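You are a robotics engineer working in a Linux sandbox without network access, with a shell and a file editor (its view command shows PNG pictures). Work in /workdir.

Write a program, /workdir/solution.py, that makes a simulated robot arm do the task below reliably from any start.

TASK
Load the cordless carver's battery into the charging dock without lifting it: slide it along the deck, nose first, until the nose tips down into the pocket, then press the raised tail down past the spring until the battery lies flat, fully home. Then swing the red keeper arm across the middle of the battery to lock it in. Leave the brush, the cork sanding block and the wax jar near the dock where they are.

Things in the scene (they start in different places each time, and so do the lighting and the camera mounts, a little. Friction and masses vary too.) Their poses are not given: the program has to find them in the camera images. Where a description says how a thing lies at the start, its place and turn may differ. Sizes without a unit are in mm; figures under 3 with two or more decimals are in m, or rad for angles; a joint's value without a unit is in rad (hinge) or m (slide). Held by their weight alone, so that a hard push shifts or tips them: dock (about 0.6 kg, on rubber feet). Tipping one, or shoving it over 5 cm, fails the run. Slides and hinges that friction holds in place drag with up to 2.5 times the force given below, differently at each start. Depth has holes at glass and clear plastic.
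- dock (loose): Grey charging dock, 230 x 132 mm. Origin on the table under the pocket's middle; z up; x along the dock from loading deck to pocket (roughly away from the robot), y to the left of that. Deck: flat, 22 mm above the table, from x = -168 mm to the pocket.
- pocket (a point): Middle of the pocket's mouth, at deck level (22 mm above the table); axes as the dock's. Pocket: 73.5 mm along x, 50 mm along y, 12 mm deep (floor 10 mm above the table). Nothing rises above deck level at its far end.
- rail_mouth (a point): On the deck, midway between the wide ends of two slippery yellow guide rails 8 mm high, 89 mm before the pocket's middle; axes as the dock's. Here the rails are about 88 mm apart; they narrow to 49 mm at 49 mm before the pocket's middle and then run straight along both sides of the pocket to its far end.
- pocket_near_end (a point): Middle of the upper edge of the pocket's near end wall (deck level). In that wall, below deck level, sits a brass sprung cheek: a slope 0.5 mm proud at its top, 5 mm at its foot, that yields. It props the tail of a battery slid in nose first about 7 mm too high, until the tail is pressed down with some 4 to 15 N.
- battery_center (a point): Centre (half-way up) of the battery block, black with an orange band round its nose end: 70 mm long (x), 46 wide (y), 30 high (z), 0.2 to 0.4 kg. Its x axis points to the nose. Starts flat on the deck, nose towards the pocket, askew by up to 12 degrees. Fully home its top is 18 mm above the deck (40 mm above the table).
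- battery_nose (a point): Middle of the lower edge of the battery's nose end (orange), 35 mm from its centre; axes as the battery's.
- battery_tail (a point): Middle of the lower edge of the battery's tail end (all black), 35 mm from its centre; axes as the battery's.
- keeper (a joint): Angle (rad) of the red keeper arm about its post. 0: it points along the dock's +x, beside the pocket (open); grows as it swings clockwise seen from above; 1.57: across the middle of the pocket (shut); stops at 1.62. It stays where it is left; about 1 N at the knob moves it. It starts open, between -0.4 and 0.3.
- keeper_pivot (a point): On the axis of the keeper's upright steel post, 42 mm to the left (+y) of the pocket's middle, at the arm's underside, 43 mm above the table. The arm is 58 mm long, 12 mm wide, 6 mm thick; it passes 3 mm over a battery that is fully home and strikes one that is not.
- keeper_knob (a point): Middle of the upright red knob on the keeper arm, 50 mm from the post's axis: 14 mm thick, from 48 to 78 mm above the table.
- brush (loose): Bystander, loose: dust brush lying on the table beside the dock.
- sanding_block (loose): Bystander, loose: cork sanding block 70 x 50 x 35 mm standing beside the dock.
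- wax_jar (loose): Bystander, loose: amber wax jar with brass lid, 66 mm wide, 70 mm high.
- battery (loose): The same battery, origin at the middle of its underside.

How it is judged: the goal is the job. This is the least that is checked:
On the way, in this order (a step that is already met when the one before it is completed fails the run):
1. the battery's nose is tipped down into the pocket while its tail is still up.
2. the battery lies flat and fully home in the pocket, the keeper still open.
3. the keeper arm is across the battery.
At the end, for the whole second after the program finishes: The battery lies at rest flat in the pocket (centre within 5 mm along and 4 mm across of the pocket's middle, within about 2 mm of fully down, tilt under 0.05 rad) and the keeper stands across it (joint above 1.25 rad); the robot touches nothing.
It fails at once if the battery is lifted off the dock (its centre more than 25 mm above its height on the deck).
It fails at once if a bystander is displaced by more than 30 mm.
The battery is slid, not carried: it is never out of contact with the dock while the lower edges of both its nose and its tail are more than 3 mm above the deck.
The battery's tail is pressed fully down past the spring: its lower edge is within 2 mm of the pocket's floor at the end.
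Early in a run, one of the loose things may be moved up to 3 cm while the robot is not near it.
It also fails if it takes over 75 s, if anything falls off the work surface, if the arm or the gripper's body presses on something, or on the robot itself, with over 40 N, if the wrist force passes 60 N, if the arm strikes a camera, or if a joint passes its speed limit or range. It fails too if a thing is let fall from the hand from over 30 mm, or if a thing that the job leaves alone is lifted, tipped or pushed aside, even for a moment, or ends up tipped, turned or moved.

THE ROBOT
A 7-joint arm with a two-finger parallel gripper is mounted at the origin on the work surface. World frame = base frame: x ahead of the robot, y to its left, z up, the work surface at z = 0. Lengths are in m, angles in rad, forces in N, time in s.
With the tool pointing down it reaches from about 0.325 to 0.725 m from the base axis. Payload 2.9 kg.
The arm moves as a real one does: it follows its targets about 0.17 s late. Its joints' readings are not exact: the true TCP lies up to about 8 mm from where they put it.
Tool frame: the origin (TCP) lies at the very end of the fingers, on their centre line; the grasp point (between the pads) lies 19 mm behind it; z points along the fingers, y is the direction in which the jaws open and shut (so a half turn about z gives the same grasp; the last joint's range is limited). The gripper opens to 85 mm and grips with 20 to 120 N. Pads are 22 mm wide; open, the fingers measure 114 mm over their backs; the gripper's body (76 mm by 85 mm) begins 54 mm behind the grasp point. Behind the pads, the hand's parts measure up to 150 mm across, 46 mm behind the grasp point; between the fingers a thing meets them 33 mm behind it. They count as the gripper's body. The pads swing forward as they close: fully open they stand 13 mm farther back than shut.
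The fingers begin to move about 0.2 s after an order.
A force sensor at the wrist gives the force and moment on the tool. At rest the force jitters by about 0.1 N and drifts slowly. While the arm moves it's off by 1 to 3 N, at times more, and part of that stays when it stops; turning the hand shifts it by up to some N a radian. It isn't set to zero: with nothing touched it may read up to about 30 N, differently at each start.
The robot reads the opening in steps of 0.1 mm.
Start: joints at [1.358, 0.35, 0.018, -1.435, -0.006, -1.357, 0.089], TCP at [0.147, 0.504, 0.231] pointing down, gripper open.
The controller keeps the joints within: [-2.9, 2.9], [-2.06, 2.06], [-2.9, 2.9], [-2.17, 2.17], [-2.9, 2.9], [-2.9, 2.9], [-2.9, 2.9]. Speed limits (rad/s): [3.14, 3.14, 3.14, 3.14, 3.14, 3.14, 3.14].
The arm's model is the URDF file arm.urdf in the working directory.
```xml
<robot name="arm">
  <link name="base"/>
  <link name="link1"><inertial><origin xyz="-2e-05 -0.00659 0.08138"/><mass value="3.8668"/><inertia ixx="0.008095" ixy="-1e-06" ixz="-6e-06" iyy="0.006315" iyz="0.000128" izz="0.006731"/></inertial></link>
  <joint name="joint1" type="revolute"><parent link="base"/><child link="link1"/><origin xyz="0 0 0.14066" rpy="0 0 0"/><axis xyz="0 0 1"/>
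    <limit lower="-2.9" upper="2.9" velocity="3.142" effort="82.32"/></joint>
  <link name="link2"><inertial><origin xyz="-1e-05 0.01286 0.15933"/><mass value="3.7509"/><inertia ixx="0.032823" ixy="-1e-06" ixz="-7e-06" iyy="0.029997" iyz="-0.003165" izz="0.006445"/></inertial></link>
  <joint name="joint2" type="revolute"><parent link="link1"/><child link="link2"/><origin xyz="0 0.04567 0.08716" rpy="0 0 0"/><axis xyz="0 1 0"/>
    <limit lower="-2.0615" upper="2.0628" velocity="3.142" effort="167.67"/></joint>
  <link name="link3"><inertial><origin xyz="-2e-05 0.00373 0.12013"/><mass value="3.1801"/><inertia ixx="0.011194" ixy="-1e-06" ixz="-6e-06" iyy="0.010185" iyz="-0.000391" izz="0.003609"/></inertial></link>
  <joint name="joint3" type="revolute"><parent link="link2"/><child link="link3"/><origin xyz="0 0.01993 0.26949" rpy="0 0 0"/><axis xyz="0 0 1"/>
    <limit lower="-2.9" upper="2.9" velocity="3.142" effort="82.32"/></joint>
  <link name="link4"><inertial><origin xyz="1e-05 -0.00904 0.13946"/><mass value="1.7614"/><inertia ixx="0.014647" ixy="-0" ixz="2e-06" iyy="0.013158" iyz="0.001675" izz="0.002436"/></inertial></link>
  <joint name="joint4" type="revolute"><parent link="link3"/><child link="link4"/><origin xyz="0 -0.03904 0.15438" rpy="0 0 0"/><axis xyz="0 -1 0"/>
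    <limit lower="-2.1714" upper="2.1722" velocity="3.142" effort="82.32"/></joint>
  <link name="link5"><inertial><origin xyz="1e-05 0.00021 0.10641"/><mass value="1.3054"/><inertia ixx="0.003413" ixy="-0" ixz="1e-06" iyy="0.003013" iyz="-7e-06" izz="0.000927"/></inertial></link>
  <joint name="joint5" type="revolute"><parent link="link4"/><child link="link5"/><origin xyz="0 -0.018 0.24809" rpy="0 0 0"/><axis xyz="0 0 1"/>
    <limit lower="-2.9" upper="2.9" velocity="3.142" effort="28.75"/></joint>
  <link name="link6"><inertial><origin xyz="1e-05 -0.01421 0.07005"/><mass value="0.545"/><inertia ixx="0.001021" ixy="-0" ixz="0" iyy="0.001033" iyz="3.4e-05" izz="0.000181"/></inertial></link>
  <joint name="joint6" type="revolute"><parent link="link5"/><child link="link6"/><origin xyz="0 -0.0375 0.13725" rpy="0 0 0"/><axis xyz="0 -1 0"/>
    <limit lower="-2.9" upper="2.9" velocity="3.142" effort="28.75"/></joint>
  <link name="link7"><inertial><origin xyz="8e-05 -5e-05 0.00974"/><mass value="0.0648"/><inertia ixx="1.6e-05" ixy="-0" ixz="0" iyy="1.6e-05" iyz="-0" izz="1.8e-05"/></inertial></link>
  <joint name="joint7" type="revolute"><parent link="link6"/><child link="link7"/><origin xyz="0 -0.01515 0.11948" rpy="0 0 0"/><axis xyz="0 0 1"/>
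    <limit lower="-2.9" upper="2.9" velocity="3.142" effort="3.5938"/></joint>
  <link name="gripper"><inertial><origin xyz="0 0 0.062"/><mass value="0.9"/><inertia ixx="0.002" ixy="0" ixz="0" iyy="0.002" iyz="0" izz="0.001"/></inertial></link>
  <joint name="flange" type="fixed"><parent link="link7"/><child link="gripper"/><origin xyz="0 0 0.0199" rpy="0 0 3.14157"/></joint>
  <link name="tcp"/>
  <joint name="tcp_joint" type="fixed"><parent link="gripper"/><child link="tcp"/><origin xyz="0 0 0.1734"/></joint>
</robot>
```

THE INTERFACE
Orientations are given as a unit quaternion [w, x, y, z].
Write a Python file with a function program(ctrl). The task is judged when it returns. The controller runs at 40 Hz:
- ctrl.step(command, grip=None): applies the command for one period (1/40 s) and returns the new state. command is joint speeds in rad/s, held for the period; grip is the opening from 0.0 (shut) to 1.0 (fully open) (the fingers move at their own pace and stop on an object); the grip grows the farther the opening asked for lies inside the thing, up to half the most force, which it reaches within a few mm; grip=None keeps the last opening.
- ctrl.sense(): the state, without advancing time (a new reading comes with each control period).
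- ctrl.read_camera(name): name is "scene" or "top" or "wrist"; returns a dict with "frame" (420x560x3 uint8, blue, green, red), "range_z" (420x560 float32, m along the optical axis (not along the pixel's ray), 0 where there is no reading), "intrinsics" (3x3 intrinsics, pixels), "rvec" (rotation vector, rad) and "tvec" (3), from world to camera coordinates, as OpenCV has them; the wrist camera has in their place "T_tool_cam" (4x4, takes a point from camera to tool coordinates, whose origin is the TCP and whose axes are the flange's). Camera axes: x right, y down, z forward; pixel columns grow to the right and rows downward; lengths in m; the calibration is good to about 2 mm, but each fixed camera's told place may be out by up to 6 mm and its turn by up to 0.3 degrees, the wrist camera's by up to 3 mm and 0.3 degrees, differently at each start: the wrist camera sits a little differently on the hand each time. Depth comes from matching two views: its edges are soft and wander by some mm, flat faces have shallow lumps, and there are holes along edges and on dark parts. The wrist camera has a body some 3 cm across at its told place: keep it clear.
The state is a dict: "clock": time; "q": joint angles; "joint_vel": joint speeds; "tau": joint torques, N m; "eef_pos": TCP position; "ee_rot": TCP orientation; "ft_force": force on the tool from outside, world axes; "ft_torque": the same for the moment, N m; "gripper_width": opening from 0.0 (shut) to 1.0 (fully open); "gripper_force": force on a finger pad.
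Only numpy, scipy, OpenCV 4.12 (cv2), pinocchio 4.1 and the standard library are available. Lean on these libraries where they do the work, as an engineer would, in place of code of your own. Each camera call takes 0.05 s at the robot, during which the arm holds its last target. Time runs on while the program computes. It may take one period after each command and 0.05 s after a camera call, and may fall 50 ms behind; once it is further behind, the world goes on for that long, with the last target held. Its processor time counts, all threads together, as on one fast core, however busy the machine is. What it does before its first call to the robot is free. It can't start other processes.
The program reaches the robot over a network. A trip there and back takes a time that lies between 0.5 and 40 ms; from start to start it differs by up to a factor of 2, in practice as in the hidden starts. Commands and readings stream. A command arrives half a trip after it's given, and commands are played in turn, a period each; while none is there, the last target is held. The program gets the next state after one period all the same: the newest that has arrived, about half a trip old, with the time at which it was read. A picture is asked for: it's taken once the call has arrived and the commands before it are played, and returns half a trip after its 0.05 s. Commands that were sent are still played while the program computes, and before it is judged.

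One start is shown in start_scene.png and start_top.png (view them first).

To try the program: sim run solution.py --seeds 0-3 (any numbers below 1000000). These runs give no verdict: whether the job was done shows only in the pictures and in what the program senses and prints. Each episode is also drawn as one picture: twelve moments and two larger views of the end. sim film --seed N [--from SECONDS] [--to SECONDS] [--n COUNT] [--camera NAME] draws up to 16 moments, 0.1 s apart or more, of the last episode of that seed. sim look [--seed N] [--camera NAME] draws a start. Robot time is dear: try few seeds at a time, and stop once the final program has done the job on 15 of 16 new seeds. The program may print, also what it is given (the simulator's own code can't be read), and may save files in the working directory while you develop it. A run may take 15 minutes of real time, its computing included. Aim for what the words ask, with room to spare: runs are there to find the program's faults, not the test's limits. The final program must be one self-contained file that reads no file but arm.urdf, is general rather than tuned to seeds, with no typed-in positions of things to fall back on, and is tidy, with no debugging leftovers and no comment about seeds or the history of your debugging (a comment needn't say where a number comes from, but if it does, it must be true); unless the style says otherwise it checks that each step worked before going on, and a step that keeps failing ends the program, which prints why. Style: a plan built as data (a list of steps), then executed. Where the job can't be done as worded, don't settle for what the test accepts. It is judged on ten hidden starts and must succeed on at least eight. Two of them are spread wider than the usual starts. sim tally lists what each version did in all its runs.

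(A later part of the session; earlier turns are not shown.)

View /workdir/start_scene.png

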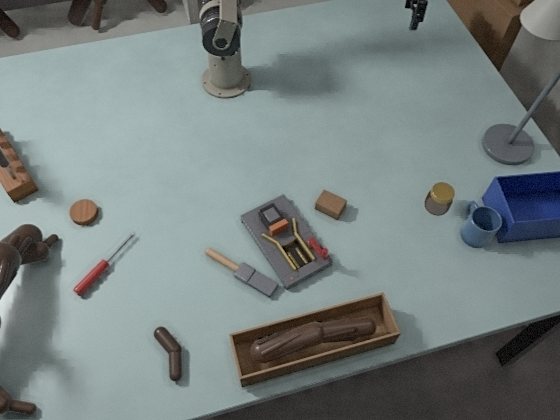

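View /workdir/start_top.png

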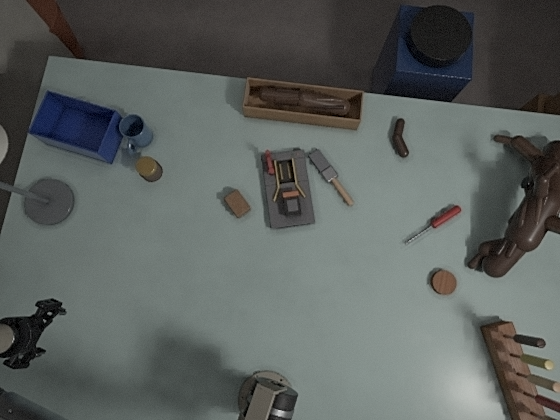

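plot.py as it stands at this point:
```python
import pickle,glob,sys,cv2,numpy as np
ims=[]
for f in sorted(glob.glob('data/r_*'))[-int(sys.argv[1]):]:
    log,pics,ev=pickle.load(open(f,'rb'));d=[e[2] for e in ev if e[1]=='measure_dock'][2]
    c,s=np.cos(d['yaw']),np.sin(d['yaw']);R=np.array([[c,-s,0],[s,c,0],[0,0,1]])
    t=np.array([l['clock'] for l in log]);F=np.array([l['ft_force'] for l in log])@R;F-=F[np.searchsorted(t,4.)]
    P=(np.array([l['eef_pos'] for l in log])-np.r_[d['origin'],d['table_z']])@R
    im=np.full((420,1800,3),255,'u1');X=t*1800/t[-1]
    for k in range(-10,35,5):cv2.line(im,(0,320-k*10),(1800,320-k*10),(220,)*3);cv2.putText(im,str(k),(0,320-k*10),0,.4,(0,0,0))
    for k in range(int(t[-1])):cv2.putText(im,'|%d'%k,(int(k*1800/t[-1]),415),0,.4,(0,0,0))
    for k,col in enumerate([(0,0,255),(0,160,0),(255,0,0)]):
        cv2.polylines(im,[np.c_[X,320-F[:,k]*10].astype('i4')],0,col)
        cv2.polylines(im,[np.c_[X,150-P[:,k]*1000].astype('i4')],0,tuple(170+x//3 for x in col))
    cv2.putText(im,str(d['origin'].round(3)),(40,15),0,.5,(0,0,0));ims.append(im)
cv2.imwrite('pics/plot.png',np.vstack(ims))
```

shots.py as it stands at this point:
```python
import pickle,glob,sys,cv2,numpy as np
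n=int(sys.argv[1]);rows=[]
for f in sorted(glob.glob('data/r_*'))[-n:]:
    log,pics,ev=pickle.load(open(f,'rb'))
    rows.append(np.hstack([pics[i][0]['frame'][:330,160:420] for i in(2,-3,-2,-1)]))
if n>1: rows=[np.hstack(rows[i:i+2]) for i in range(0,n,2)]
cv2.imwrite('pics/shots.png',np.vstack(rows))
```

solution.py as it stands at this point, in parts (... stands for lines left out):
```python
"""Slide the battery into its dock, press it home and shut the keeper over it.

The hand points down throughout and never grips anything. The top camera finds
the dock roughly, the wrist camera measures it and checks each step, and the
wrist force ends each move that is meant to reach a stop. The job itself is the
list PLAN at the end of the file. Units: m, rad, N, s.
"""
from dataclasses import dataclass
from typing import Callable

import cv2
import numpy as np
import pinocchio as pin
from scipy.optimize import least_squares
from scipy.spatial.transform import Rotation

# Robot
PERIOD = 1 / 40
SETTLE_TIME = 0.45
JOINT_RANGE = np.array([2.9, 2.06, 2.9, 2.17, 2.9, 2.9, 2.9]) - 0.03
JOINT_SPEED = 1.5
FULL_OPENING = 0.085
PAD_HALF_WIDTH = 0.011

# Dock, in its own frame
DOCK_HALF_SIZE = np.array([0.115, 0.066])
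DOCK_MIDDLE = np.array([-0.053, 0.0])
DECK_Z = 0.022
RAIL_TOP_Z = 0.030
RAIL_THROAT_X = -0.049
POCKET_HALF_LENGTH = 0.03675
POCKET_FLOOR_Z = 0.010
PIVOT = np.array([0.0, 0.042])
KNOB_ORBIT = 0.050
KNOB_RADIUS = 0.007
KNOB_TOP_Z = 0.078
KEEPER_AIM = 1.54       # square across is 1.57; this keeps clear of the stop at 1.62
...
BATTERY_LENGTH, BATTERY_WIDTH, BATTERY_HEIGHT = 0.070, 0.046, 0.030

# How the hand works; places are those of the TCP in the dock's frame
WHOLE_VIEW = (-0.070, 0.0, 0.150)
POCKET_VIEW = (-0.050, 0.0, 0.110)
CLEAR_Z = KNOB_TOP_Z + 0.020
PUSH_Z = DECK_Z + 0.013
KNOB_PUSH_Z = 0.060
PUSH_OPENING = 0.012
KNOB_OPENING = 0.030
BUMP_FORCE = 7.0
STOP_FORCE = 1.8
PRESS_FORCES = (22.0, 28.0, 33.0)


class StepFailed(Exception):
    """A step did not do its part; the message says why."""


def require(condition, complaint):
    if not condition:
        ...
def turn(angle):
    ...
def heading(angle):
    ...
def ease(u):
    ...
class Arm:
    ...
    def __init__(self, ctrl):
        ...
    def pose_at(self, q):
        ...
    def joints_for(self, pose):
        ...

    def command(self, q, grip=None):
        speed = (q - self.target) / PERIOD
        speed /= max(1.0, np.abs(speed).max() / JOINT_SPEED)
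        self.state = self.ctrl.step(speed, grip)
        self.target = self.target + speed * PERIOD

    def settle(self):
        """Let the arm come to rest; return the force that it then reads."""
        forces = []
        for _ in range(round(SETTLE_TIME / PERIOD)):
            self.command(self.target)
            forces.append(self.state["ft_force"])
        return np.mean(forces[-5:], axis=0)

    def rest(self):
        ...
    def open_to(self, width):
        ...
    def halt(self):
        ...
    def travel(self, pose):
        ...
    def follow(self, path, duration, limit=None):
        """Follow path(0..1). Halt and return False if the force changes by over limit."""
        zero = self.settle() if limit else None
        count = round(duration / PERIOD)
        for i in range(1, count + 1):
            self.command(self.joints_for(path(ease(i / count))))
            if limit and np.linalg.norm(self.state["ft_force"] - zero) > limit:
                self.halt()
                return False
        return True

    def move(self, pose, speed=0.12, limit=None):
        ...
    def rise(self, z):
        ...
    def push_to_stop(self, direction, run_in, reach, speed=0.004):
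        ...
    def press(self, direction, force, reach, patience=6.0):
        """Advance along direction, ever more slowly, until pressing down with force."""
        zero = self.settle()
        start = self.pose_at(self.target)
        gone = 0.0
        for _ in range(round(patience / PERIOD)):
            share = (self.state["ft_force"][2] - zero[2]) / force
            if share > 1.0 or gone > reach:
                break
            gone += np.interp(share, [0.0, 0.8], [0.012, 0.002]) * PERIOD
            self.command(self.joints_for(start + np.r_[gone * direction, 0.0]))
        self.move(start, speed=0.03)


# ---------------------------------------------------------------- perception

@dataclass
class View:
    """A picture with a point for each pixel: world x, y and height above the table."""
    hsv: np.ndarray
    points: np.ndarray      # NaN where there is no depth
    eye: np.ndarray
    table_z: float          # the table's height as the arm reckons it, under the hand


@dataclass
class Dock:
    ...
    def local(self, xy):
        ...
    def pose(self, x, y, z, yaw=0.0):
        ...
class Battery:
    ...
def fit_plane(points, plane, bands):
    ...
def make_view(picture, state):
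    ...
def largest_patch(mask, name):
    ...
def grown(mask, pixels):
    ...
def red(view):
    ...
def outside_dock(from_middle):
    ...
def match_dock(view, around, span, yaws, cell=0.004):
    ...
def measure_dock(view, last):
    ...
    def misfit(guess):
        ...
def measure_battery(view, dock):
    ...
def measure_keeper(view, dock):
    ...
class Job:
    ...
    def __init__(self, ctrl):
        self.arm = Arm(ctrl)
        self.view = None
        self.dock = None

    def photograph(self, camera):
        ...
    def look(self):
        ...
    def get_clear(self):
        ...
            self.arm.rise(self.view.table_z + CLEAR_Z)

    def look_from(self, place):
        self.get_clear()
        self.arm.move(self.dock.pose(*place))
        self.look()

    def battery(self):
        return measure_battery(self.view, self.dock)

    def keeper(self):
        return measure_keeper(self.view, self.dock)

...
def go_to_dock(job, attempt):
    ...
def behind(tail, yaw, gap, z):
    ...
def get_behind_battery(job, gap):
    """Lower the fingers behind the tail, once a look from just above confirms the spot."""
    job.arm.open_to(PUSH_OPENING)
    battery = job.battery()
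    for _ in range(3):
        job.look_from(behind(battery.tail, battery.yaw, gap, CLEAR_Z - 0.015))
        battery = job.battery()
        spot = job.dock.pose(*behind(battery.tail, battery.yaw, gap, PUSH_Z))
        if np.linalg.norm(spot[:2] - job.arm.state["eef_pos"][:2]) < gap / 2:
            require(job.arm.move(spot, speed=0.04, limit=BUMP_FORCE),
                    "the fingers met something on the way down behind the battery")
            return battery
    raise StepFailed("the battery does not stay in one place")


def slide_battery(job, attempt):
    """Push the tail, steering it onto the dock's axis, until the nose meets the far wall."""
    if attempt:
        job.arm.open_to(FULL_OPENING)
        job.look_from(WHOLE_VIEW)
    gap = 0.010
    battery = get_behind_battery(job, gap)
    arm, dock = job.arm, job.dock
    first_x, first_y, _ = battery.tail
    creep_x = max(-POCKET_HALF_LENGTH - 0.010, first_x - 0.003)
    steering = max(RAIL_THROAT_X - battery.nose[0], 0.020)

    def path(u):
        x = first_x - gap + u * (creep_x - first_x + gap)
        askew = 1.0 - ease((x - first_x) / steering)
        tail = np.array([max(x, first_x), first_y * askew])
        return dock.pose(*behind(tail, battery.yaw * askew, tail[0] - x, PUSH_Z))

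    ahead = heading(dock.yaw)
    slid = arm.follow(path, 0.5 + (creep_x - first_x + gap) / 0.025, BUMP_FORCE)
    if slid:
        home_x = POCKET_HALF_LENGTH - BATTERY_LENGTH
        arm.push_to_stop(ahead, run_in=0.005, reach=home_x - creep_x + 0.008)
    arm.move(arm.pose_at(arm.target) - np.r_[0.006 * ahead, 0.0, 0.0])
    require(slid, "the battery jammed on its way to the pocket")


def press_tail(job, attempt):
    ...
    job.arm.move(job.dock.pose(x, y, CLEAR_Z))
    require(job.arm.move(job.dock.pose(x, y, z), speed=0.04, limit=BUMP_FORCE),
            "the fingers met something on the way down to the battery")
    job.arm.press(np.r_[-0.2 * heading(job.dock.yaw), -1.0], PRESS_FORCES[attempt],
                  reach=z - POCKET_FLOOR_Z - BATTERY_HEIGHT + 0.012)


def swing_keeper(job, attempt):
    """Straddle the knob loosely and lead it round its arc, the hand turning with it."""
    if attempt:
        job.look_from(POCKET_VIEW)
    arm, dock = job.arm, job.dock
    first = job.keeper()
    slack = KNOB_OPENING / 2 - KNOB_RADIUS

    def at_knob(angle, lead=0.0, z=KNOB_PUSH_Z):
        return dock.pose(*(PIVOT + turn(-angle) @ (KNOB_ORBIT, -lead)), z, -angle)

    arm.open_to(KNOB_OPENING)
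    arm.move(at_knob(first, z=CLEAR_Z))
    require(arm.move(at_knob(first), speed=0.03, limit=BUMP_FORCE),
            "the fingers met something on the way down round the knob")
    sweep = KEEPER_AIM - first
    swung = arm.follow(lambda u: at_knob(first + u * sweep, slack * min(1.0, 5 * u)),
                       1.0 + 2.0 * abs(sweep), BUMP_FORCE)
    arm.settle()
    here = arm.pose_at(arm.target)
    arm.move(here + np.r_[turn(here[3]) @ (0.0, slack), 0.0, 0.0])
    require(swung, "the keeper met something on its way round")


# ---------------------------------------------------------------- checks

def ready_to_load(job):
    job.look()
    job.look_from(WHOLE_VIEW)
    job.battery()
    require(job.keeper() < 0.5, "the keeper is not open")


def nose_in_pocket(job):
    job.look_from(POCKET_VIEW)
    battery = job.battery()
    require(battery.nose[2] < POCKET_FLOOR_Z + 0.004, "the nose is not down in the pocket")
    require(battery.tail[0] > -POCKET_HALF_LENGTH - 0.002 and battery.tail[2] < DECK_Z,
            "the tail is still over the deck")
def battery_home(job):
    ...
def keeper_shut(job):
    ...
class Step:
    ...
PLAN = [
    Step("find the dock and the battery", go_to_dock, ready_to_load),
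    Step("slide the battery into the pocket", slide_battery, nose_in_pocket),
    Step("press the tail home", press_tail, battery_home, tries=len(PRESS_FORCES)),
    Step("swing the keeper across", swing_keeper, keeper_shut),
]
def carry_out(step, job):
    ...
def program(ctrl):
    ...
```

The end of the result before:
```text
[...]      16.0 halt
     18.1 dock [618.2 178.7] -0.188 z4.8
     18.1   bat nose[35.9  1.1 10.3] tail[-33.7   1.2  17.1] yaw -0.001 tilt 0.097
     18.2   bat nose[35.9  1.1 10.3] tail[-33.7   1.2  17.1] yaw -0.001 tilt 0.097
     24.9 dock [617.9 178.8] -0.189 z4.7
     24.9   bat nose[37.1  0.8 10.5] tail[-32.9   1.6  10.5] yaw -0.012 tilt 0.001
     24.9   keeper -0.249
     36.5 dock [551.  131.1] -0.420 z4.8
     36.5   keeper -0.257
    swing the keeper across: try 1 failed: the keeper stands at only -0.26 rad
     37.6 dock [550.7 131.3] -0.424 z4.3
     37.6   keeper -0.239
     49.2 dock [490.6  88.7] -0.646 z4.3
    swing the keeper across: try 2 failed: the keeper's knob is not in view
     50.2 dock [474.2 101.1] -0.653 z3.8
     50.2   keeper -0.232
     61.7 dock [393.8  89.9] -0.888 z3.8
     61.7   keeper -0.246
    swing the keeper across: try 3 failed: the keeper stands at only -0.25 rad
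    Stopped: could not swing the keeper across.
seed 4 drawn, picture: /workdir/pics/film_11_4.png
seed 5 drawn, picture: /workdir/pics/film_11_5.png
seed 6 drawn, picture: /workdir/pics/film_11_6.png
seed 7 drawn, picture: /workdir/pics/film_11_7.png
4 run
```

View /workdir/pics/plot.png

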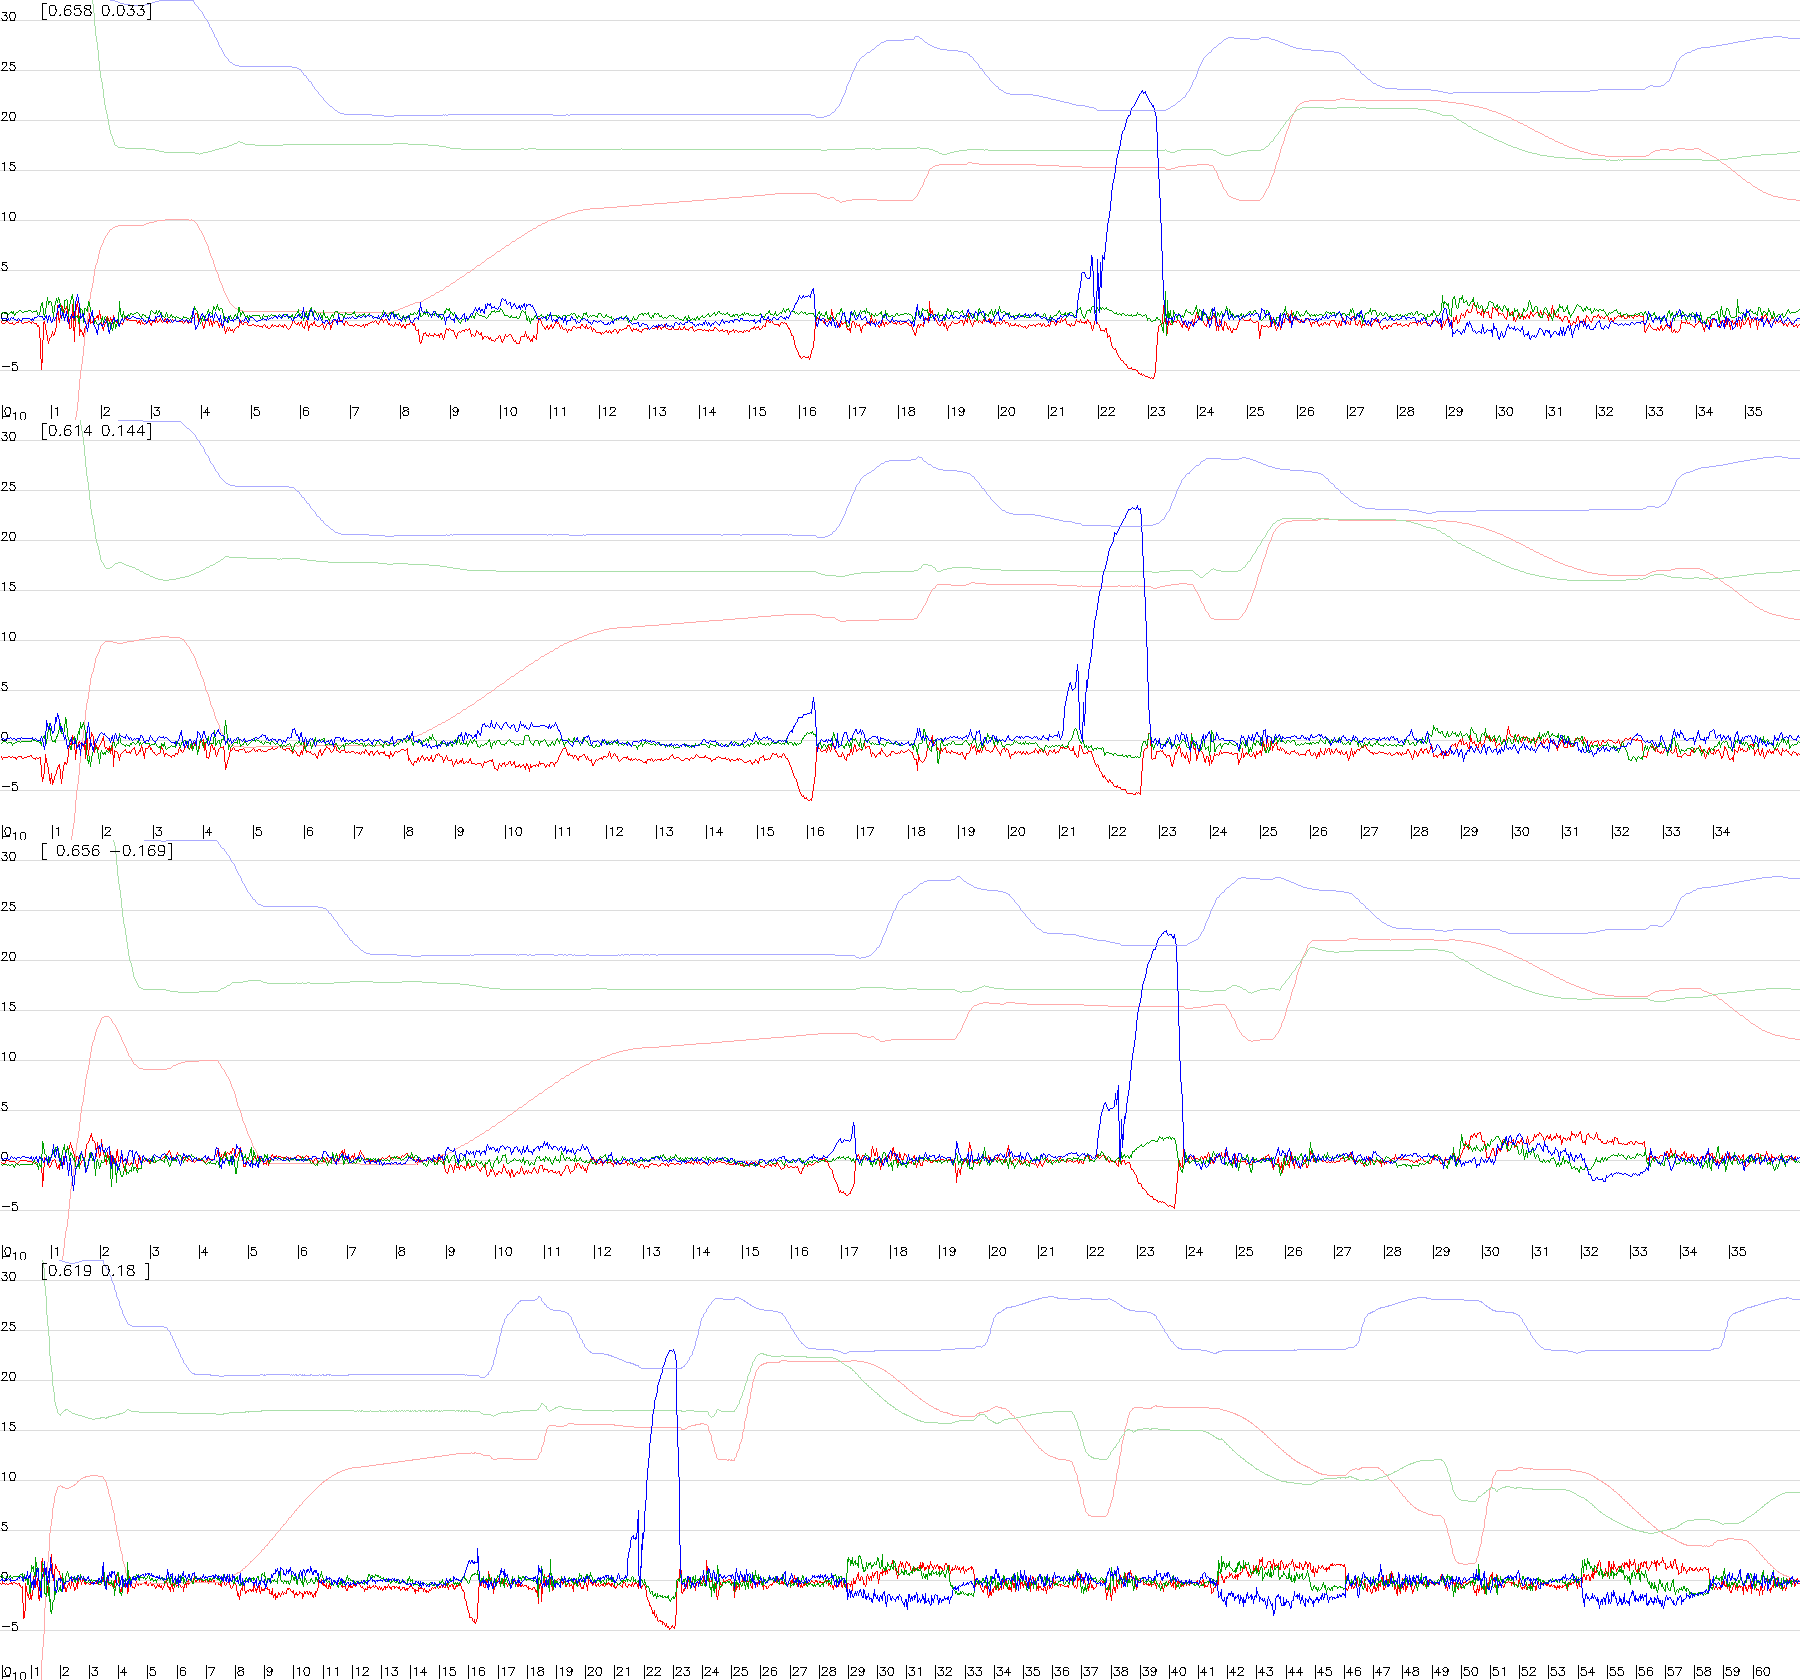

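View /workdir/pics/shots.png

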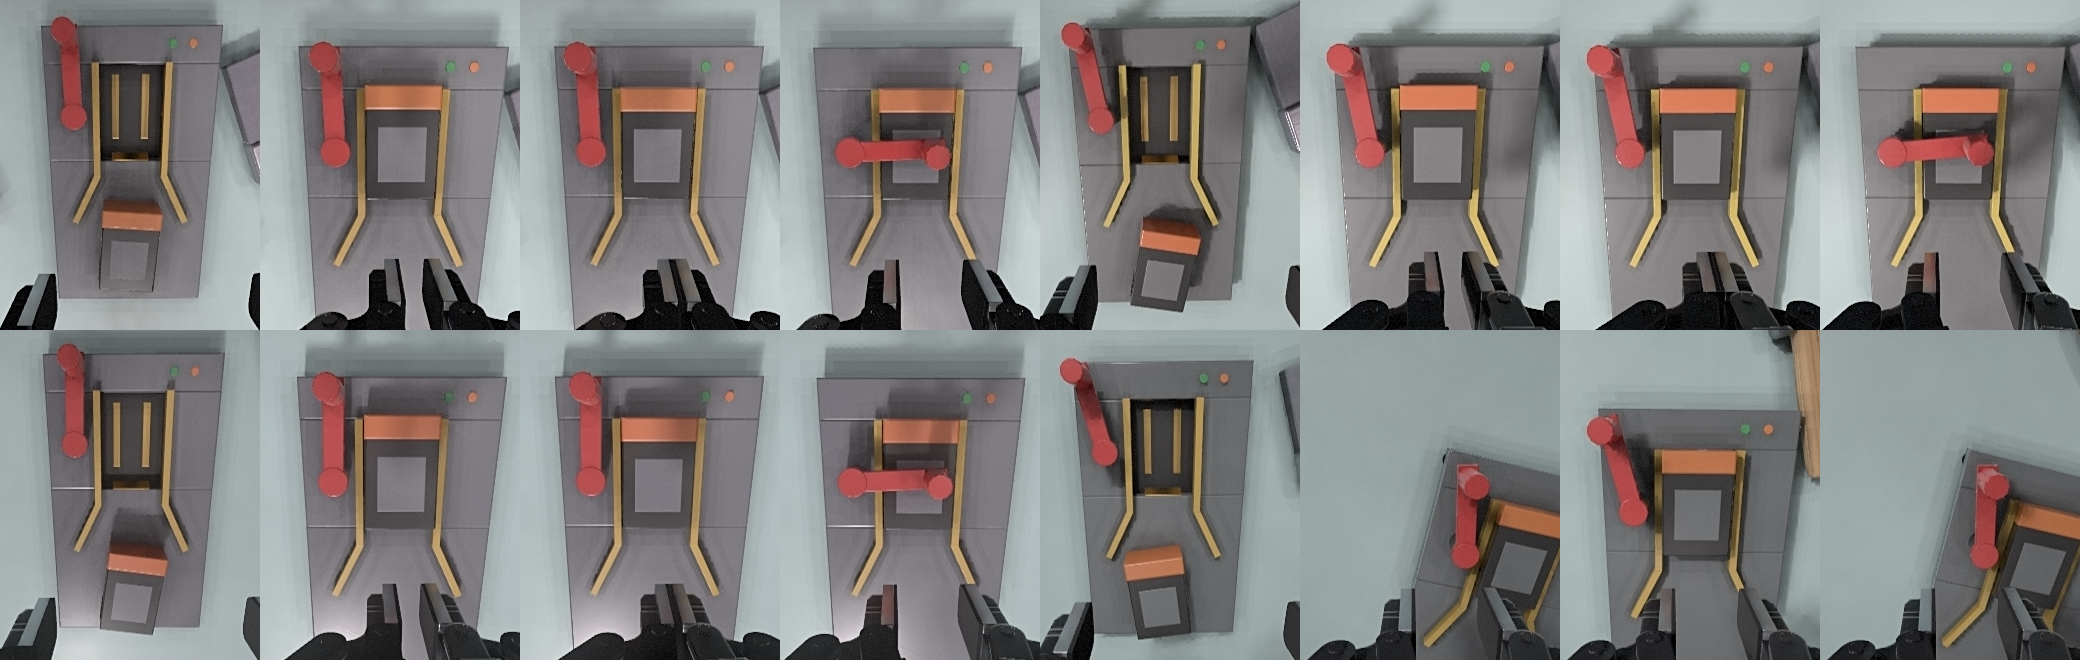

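```bash
cd /workdir; sim film --seed 7 --from 27 --to 34 --n 8 --camera wrist; python - <<'E'
import pickle,glob,numpy as np
np.set_printoptions(precision=1,suppress=True)
fs=sorted(glob.glob('data/r_*'))
for f,spans in((fs[-1],[(15.3,16.6,.1),(21.4,23.6,.1),(27.5,34,.25)]),(fs[-2],[(28.5,34,.25)])):
    log,pics,ev=pickle.load(open(f,'rb'));d=[e[2] for e in ev if e[1]=='measure_dock'][3]
    c,s=np.cos(d['yaw']),np.sin(d['yaw']);R=np.array([[c,-s,0],[s,c,0],[0,0,1]])
    t=np.array([l['clock'] for l in log]);F=np.array([l['ft_force'] for l in log])@R
    P=(np.array([l['eef_pos'] for l in log])-np.r_[d['origin'],d['table_z']])@R
    for a,b,h in spans:
        z=F[(t>a)&(t<a+.2)].mean(0);print()
        for x in np.arange(a,b,h):
            m=(t>=x)&(t<x+h);print('%.2f'%x,P[m].mean(0)*1e3,F[m].mean(0)-z)
E
ls -t pics | head -2
```

```text
picture: /workdir/pics/part_0_7.png

15.30 [-45.1   0.6  34.3] [-0.  -0.2  0.1]
15.40 [-44.5   0.7  34.4] [0.  0.2 0. ]
15.50 [-44.2   0.7  34.4] [-0.1  0.1  0.2]
15.60 [-43.8   0.6  34.3] [-0.  -0.   0.2]
15.70 [-43.5   0.6  34.3] [ 0.1 -0.   0.1]
15.80 [-43.2   0.6  34.3] [-0.3  0.3  0.2]
15.90 [-43.1   0.6  34.3] [-1.2  0.4  0.8]
16.00 [-43.    0.6  34.2] [-2.4  0.1  1.8]
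16.10 [-43.    0.5  34.2] [-3.2  0.5  2. ]
16.20 [-43.    0.5  34.2] [-3.5  0.9  1.9]
16.30 [-43.    0.5  34.1] [-3.2  1.   2.2]
16.40 [-43.5  -0.4  32.4] [0.2 0.2 0.3]
16.50 [-44.9  -2.2  31.7] [0.2 0.4 0.1]
16.60 [-45.8  -3.2  32.8] [ 0.1  0.2 -0.1]

21.40 [-16.2   1.1  47.3] [ 0.  -0.  -1.2]
21.50 [-16.4   1.1  46.5] [-0.   0.   1.2]
21.60 [-16.6   1.2  45.8] [0.  0.2 2.7]
21.70 [-17.1   1.2  44.6] [ 0.1 -0.   2.6]
21.80 [-17.4   1.2  43.3] [ 0.1 -0.2  2.8]
21.90 [-17.6   1.3  41.4] [ 0.1  0.1 -0.6]
22.00 [-17.6   1.3  41. ] [ 0.  -0.1  3.6]
22.10 [-17.6   1.3  40.9] [-0.8 -0.5  7.4]
22.20 [-17.6   1.3  40.9] [-1.8 -0.9 11.4]
22.30 [-17.6   1.3  40.9] [-2.6 -1.3 14.4]
22.40 [-17.6   1.3  40.8] [-2.9 -1.5 16.4]
22.50 [-17.6   1.3  40.8] [-3.4 -1.5 17.9]
22.60 [-17.6   1.3  40.8] [-3.6 -1.6 19. ]
22.70 [-17.6   1.3  40.8] [-3.9 -1.7 20. ]
22.80 [-17.6   1.3  40.8] [-4.1 -1.7 20.9]
22.90 [-17.6   1.4  40.8] [-4.2 -1.9 21.3]
23.00 [-17.6   1.3  40.8] [-4.1 -1.7 21.4]
23.10 [-17.6   1.3  40.8] [-2.8 -1.  19.7]
23.20 [-17.7   1.3  41. ] [ 0.7 -0.   8.7]
23.30 [-18.6   0.7  41.3] [ 0.4  0.2 -1.4]
23.40 [-19.3   0.3  43.6] [-0.3  0.  -2. ]
23.50 [-17.5   0.9  47.5] [ 0.2  0.1 -1.5]
23.60 [-16.2   0.9  51.8] [ 0.5 -0.3 -1.6]

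27.50 [48.2 54.6 62.7] [-0.   0.1  0. ]
27.75 [48.3 54.4 60.4] [ 0.2 -0.2  0.4]
28.00 [48.3 54.5 60.2] [ 0.1 -0.2  0.4]
28.25 [48.2 54.3 59.9] [0.2 0.1 0.4]
28.50 [48.2 52.7 58.9] [-0.2  0.5  0. ]
28.75 [48.6 48.5 56.6] [0.  0.2 0.1]
29.00 [49.  43.8 57.3] [-0.2  1.9 -1.2]
29.25 [49.  37.1 58. ] [ 0.5  2.1 -1.2]
29.50 [48.  29.4 58.1] [ 0.3  1.7 -1.4]
29.75 [45.9 22.7 58.2] [ 0.7  1.8 -1.6]
30.00 [42.7 16.3 58.3] [ 0.9  2.  -1.7]
30.25 [38.5 10.  58.4] [ 1.3  1.6 -1.6]
30.50 [33.2  4.3 58.5] [ 1.7  1.7 -1.8]
30.75 [27.3 -0.4 58.6] [ 1.6  1.  -1.9]
31.00 [21.  -4.2 58.7] [ 1.9  1.  -1.9]
31.25 [15.  -7.4 58.8] [ 1.5  1.3 -1.7]
31.50 [  9.7 -10.   58.9] [ 1.7  0.9 -1.8]
31.75 [  4.6 -11.   59. ] [ 1.8  0.9 -2. ]
32.00 [  0.6 -11.4  59.1] [ 1.7  0.9 -1.7]
32.25 [ -2.2 -12.   59.7] [ 1.7  1.  -1.8]
32.50 [ -4.5 -11.5  60.1] [ 1.5 -0.1 -1.4]
32.75 [-5.9 -9.6 60.4] [ 1.5 -1.  -0.6]
33.00 [-6.3 -8.8 60.4] [ 1.5 -1.1 -0.3]
33.25 [-5.9 -7.9 61.1] [ 0.8 -0.6 -0.2]
33.50 [-2.7 -3.4 62.8] [-0.3  0.1 -0.2]
33.75 [-0.4 -7.  71.9] [-0.7  0.2 -0.3]

28.50 [50.3 40.5 60.1] [ 0. -0. -0.]
28.75 [50.4 40.7 59.9] [-0.   0.3 -0.2]
29.00 [50.  40.5 58.8] [ 0.2  0.8 -0.4]
29.25 [50.2 38.  58.8] [ 0.2  0.5 -0.5]
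29.50 [49.2 30.9 59.6] [ 0.9  1.7 -0.8]
29.75 [47.5 23.7 59.7] [ 2.5  1.7 -0.7]
30.00 [44.6 16.8 59.7] [ 1.2  2.  -0.6]
30.25 [40.8 11.  58.8] [1.3 2.6 0.5]
30.50 [35.6  5.8 56. ] [1.8 1.9 1.5]
30.75 [29.8  1.1 55.9] [1.9 1.3 1.3]
31.00 [23.5 -2.8 55.9] [2.4 1.  0.7]
31.25 [17.  -5.6 56. ] [2.3 0.5 0.5]
31.50 [10.8 -7.4 56. ] [2.3 0.3 0.3]
31.75 [ 5.3 -8.3 56. ] [ 2.5 -0.1 -0.2]
32.00 [ 0.6 -8.6 56.1] [ 2.3 -0.3 -1. ]
32.25 [-3.5 -8.  57.8] [ 2.2  0.4 -2.5]
32.50 [-5.4 -7.7 59.6] [ 2.   0.9 -2.1]
32.75 [-6.  -7.8 60. ] [ 1.8  1.  -1.9]
33.00 [-6.1 -7.8 60. ] [ 1.8  0.9 -2. ]
33.25 [-4.9 -8.7 61.6] [ 0.8  0.7 -1. ]
33.50 [ -0.7 -10.8  63.6] [ 0.5  0.4 -0.4]
33.75 [ 0.1 -9.  73.8] [ 0.7  0.7 -0.7]
part_0_7.png
shots.png
```

View /workdir/pics/part_0_7.png

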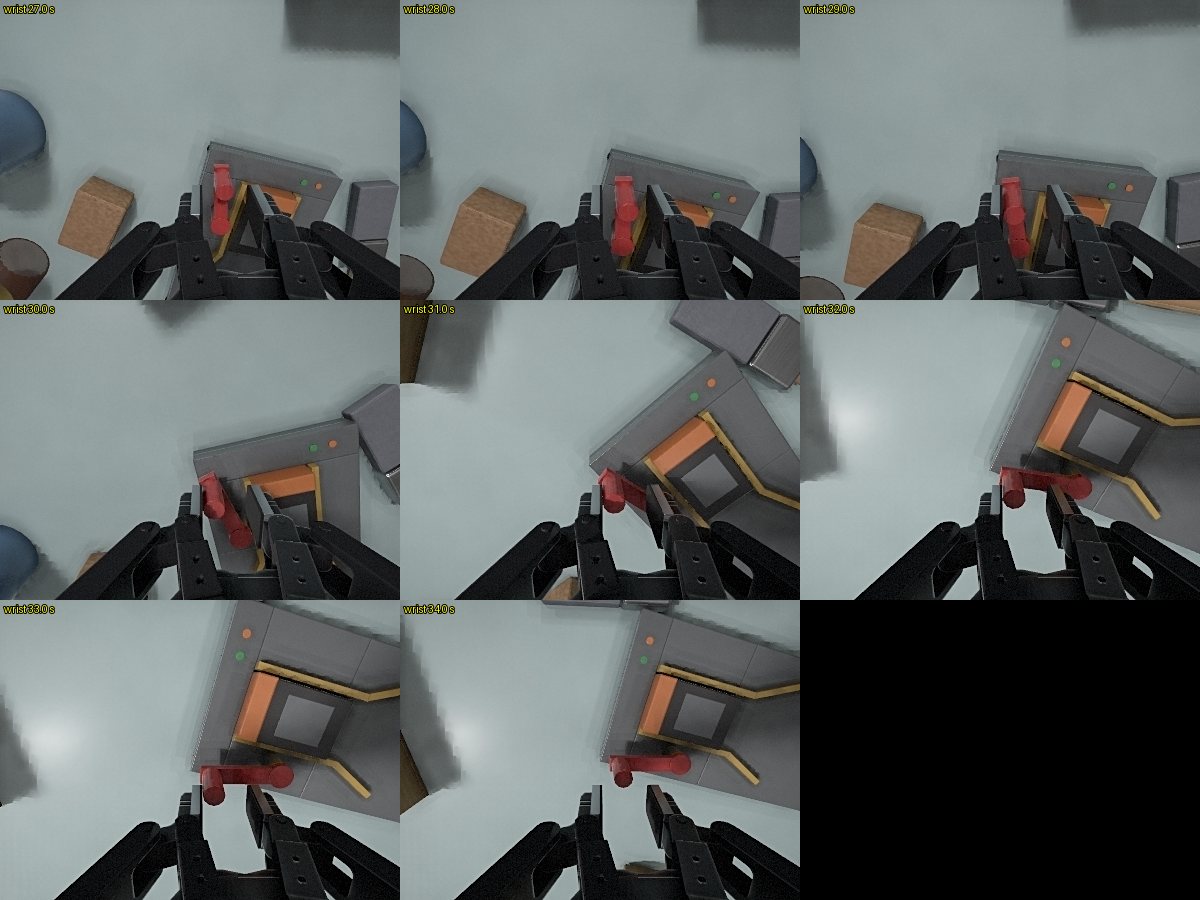

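```bash
cd /workdir; python - <<'E'
s=open('solution.py').read()
def rep(a,b):
    global s
    assert s.count(a)==1,a
    s=s.replace(a,b)
rep('''The hand points down throughout and never grips anything. The top camera finds
the dock roughly, the wrist camera measures it and checks each step, and the
wrist force ends each move that is meant to reach a stop. The job itself is the
list PLAN at the end of the file. Units: m, rad, N, s.''','''The hand points down throughout and only ever pushes the battery. A fixed camera
finds the dock roughly, the wrist camera measures it and checks each step, and the
wrist force governs the moves made in contact. The job itself is the list PLAN at
the end of the file. Units: m, rad, N, s.''')
rep("KNOB_PUSH_Z = 0.060","KNOB_GRIP_Z = 0.058")
rep("STOP_FORCE = 1.8\n","STOP_FORCE = 1.8\nHOLD_DOWN_FORCE = 8.0\nSTRAIN_FORCE = 18.0\n")
rep("PRESS_FORCES = (22.0, 28.0, 33.0)\n","PRESS_FORCES = (22.0, 28.0, 33.0)\nDOCK_SHIFT_LIMIT = 0.020\n")
rep("SETTLE_TIME = 0.45\n","SETTLE_TIME = 0.45\nFINGER_TIME = 0.7\n")
rep("def settle(self):","def settle(self, duration=SETTLE_TIME):")
rep("round(SETTLE_TIME / PERIOD)","round(duration / PERIOD)")
rep('''        self.move(start, speed=0.03)
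''','''        self.move(start, speed=0.03)

    def lead(self, path, duration, zero, load, pause=0.7):
        """Lead a gripped thing along path(0..1), bearing down on it with load and giving
        way sideways. zero is the force read in free air. Return False on too much strain."""
        give, most = 0.0007, np.array([0.007, 0.007, 0.010])
        offset = np.zeros(3)
        for t in np.arange(-pause, duration + SETTLE_TIME, PERIOD):
            strain = self.state["ft_force"] - zero - (0.0, 0.0, load)
            if np.linalg.norm(strain) > STRAIN_FORCE:
                self.halt()
                return False
            offset = np.clip(offset + give * strain * PERIOD, -most, most)
            self.command(self.joints_for(path(ease(t / duration)) + np.r_[offset, 0.0]))
        return True
''')
a=s.index("def swing_keeper");b=s.index("# ---------------------------------------------------------------- checks")
s=s[:a]+'''def swing_keeper(job, attempt):
    """Grip the knob and lead it round its arc, the hand turning with it.

    A stiff keeper can outhold the dock's feet, so the hand bears down as it goes.
    """
    if attempt:
        job.look_from(POCKET_VIEW)
    job.require_dock_in_place()
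    arm, dock = job.arm, job.dock
    first = job.keeper()
    sweep = KEEPER_AIM - first

    def at_knob(u, z=KNOB_GRIP_Z):
        angle = first + u * sweep
        return dock.pose(*(PIVOT + KNOB_ORBIT * heading(-angle)), z, -angle)

    arm.open_to(KNOB_OPENING)
    arm.move(at_knob(0.0, CLEAR_Z))
    require(arm.move(at_knob(0.0), speed=0.04, limit=BUMP_FORCE),
            "the fingers met something on the way down round the knob")
    zero = arm.settle()
    arm.open_to(0.0)
    arm.settle(FINGER_TIME)
    try:
        require(abs(arm.state["gripper_width"] * FULL_OPENING - 2 * KNOB_RADIUS) < 0.005,
                "the knob is not between the fingers")
        require(arm.lead(at_knob, 1.0 + 2.5 * abs(sweep), zero, HOLD_DOWN_FORCE),
                "the keeper met something on its way round")
    finally:
        arm.open_to(KNOB_OPENING)
        arm.settle(FINGER_TIME)


'''+s[b:]
rep('''        self.dock = None
''','''        self.dock = None
        self.berth = None       # where the dock stood just before the first touch
''')
rep('''    def battery(self):''','''    def require_dock_in_place(self):
        if self.berth is None:
            self.berth = self.dock.origin
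        shift = np.linalg.norm(self.dock.origin - self.berth)
        require(shift < DOCK_SHIFT_LIMIT, f"the dock has slipped by {1000 * shift:.0f} mm")

    def battery(self):''')
rep('''        battery = job.battery()
        spot =''','''        job.require_dock_in_place()
        battery = job.battery()
        spot =''')
rep('''        job.require_dock_in_place()
        battery = job.battery()
        spot =''','''        battery = job.battery()
        spot =''')
rep('''    battery = get_behind_battery(job, gap)
''','''    battery = get_behind_battery(job, gap)
    job.require_dock_in_place()
''')
open('solution.py','w').write(s)
E
cat solution.py wrap.py > dbg.py; sim run dbg.py --seeds 7-8; python plot.py 2; python shots.py 2
```

View /workdir/pics/plot.png

```text
seed 7: ran (40.25 s, 0.14 s of it while the program computed)
  peaks (forces smoothed over 0.04 s; joint_speed as a share of its limit): {'wrist_N': 23.33, 'joint_speed': 0.36}
  printed:
      2.3 dock [618.  179.1] -0.188 z4.6
      3.2 dock [618.  178.8] -0.190 z4.6
      3.2   bat nose[-81.9   9.   22.4] tail[-151.3   -0.4   22.6] yaw 0.133 tilt 0.004
      3.2   keeper -0.249
      3.3   bat nose[-81.9   9.   22.4] tail[-151.3   -0.4   22.6] yaw 0.133 tilt 0.004
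      4.8 dock [618.5 180.2] -0.188 z4.0
      4.8   bat nose[-82.6   9.   22.5] tail[-152.1    0.    22.6] yaw 0.129 tilt 0.002
     16.0 halt
     18.1 dock [618.2 178.7] -0.188 z4.8
     18.1   bat nose[35.9  1.1 10.3] tail[-33.7   1.2  17.1] yaw -0.001 tilt 0.097
     18.2   bat nose[35.9  1.1 10.3] tail[-33.7   1.2  17.1] yaw -0.001 tilt 0.097
     24.9 dock [617.9 178.8] -0.189 z4.7
     24.9   bat nose[37.1  0.8 10.5] tail[-32.9   1.6  10.5] yaw -0.012 tilt 0.001
     24.9   keeper -0.249
     38.8 dock [618.1 178.8] -0.188 z4.8
     38.8   keeper 1.509
    The battery is home and the keeper is shut.
seed 8: ran (39.75 s, 0.06 s of it while the program computed)
  peaks (forces smoothed over 0.04 s; joint_speed as a share of its limit): {'wrist_N': 23.03, 'joint_speed': 0.37}
  printed:
      2.5 dock [570.  116.5] 0.201 z3.6
      3.4 dock [569.9 116.2] 0.200 z3.5
      3.4   bat nose[-72.6  -3.2  22.5] tail[-142.5    0.7   22.7] yaw -0.055 tilt 0.003
      3.4   keeper -0.145
      3.5   bat nose[-72.6  -3.2  22.5] tail[-142.5    0.7   22.7] yaw -0.055 tilt 0.003
      4.9 dock [569.7 117.2] 0.201 z3.0
      4.9   bat nose[-72.6  -3.2  22.5] tail[-142.5    1.    22.7] yaw -0.060 tilt 0.004
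     16.2 halt
     18.3 dock [570.  116.7] 0.200 z3.8
     18.3   bat nose[35.9 -0.5 10.4] tail[-33.8  -0.4  16.9] yaw -0.001 tilt 0.093
     18.4   bat nose[35.9 -0.5 10.4] tail[-33.8  -0.4  16.9] yaw -0.001 tilt 0.093
     24.7 dock [569.8 116.6] 0.201 z3.7
     24.7   bat nose[37.4 -0.8 10.5] tail[-32.6  -0.3  10.6] yaw -0.006 tilt 0.001
     24.7   keeper -0.144
     38.4 dock [570.  116.8] 0.200 z3.8
     38.4   keeper 1.519
    The battery is home and the keeper is shut.
seed 7 drawn, picture: /workdir/pics/film_13_7.png
seed 8 drawn, picture: /workdir/pics/film_13_8.png
2 run
```

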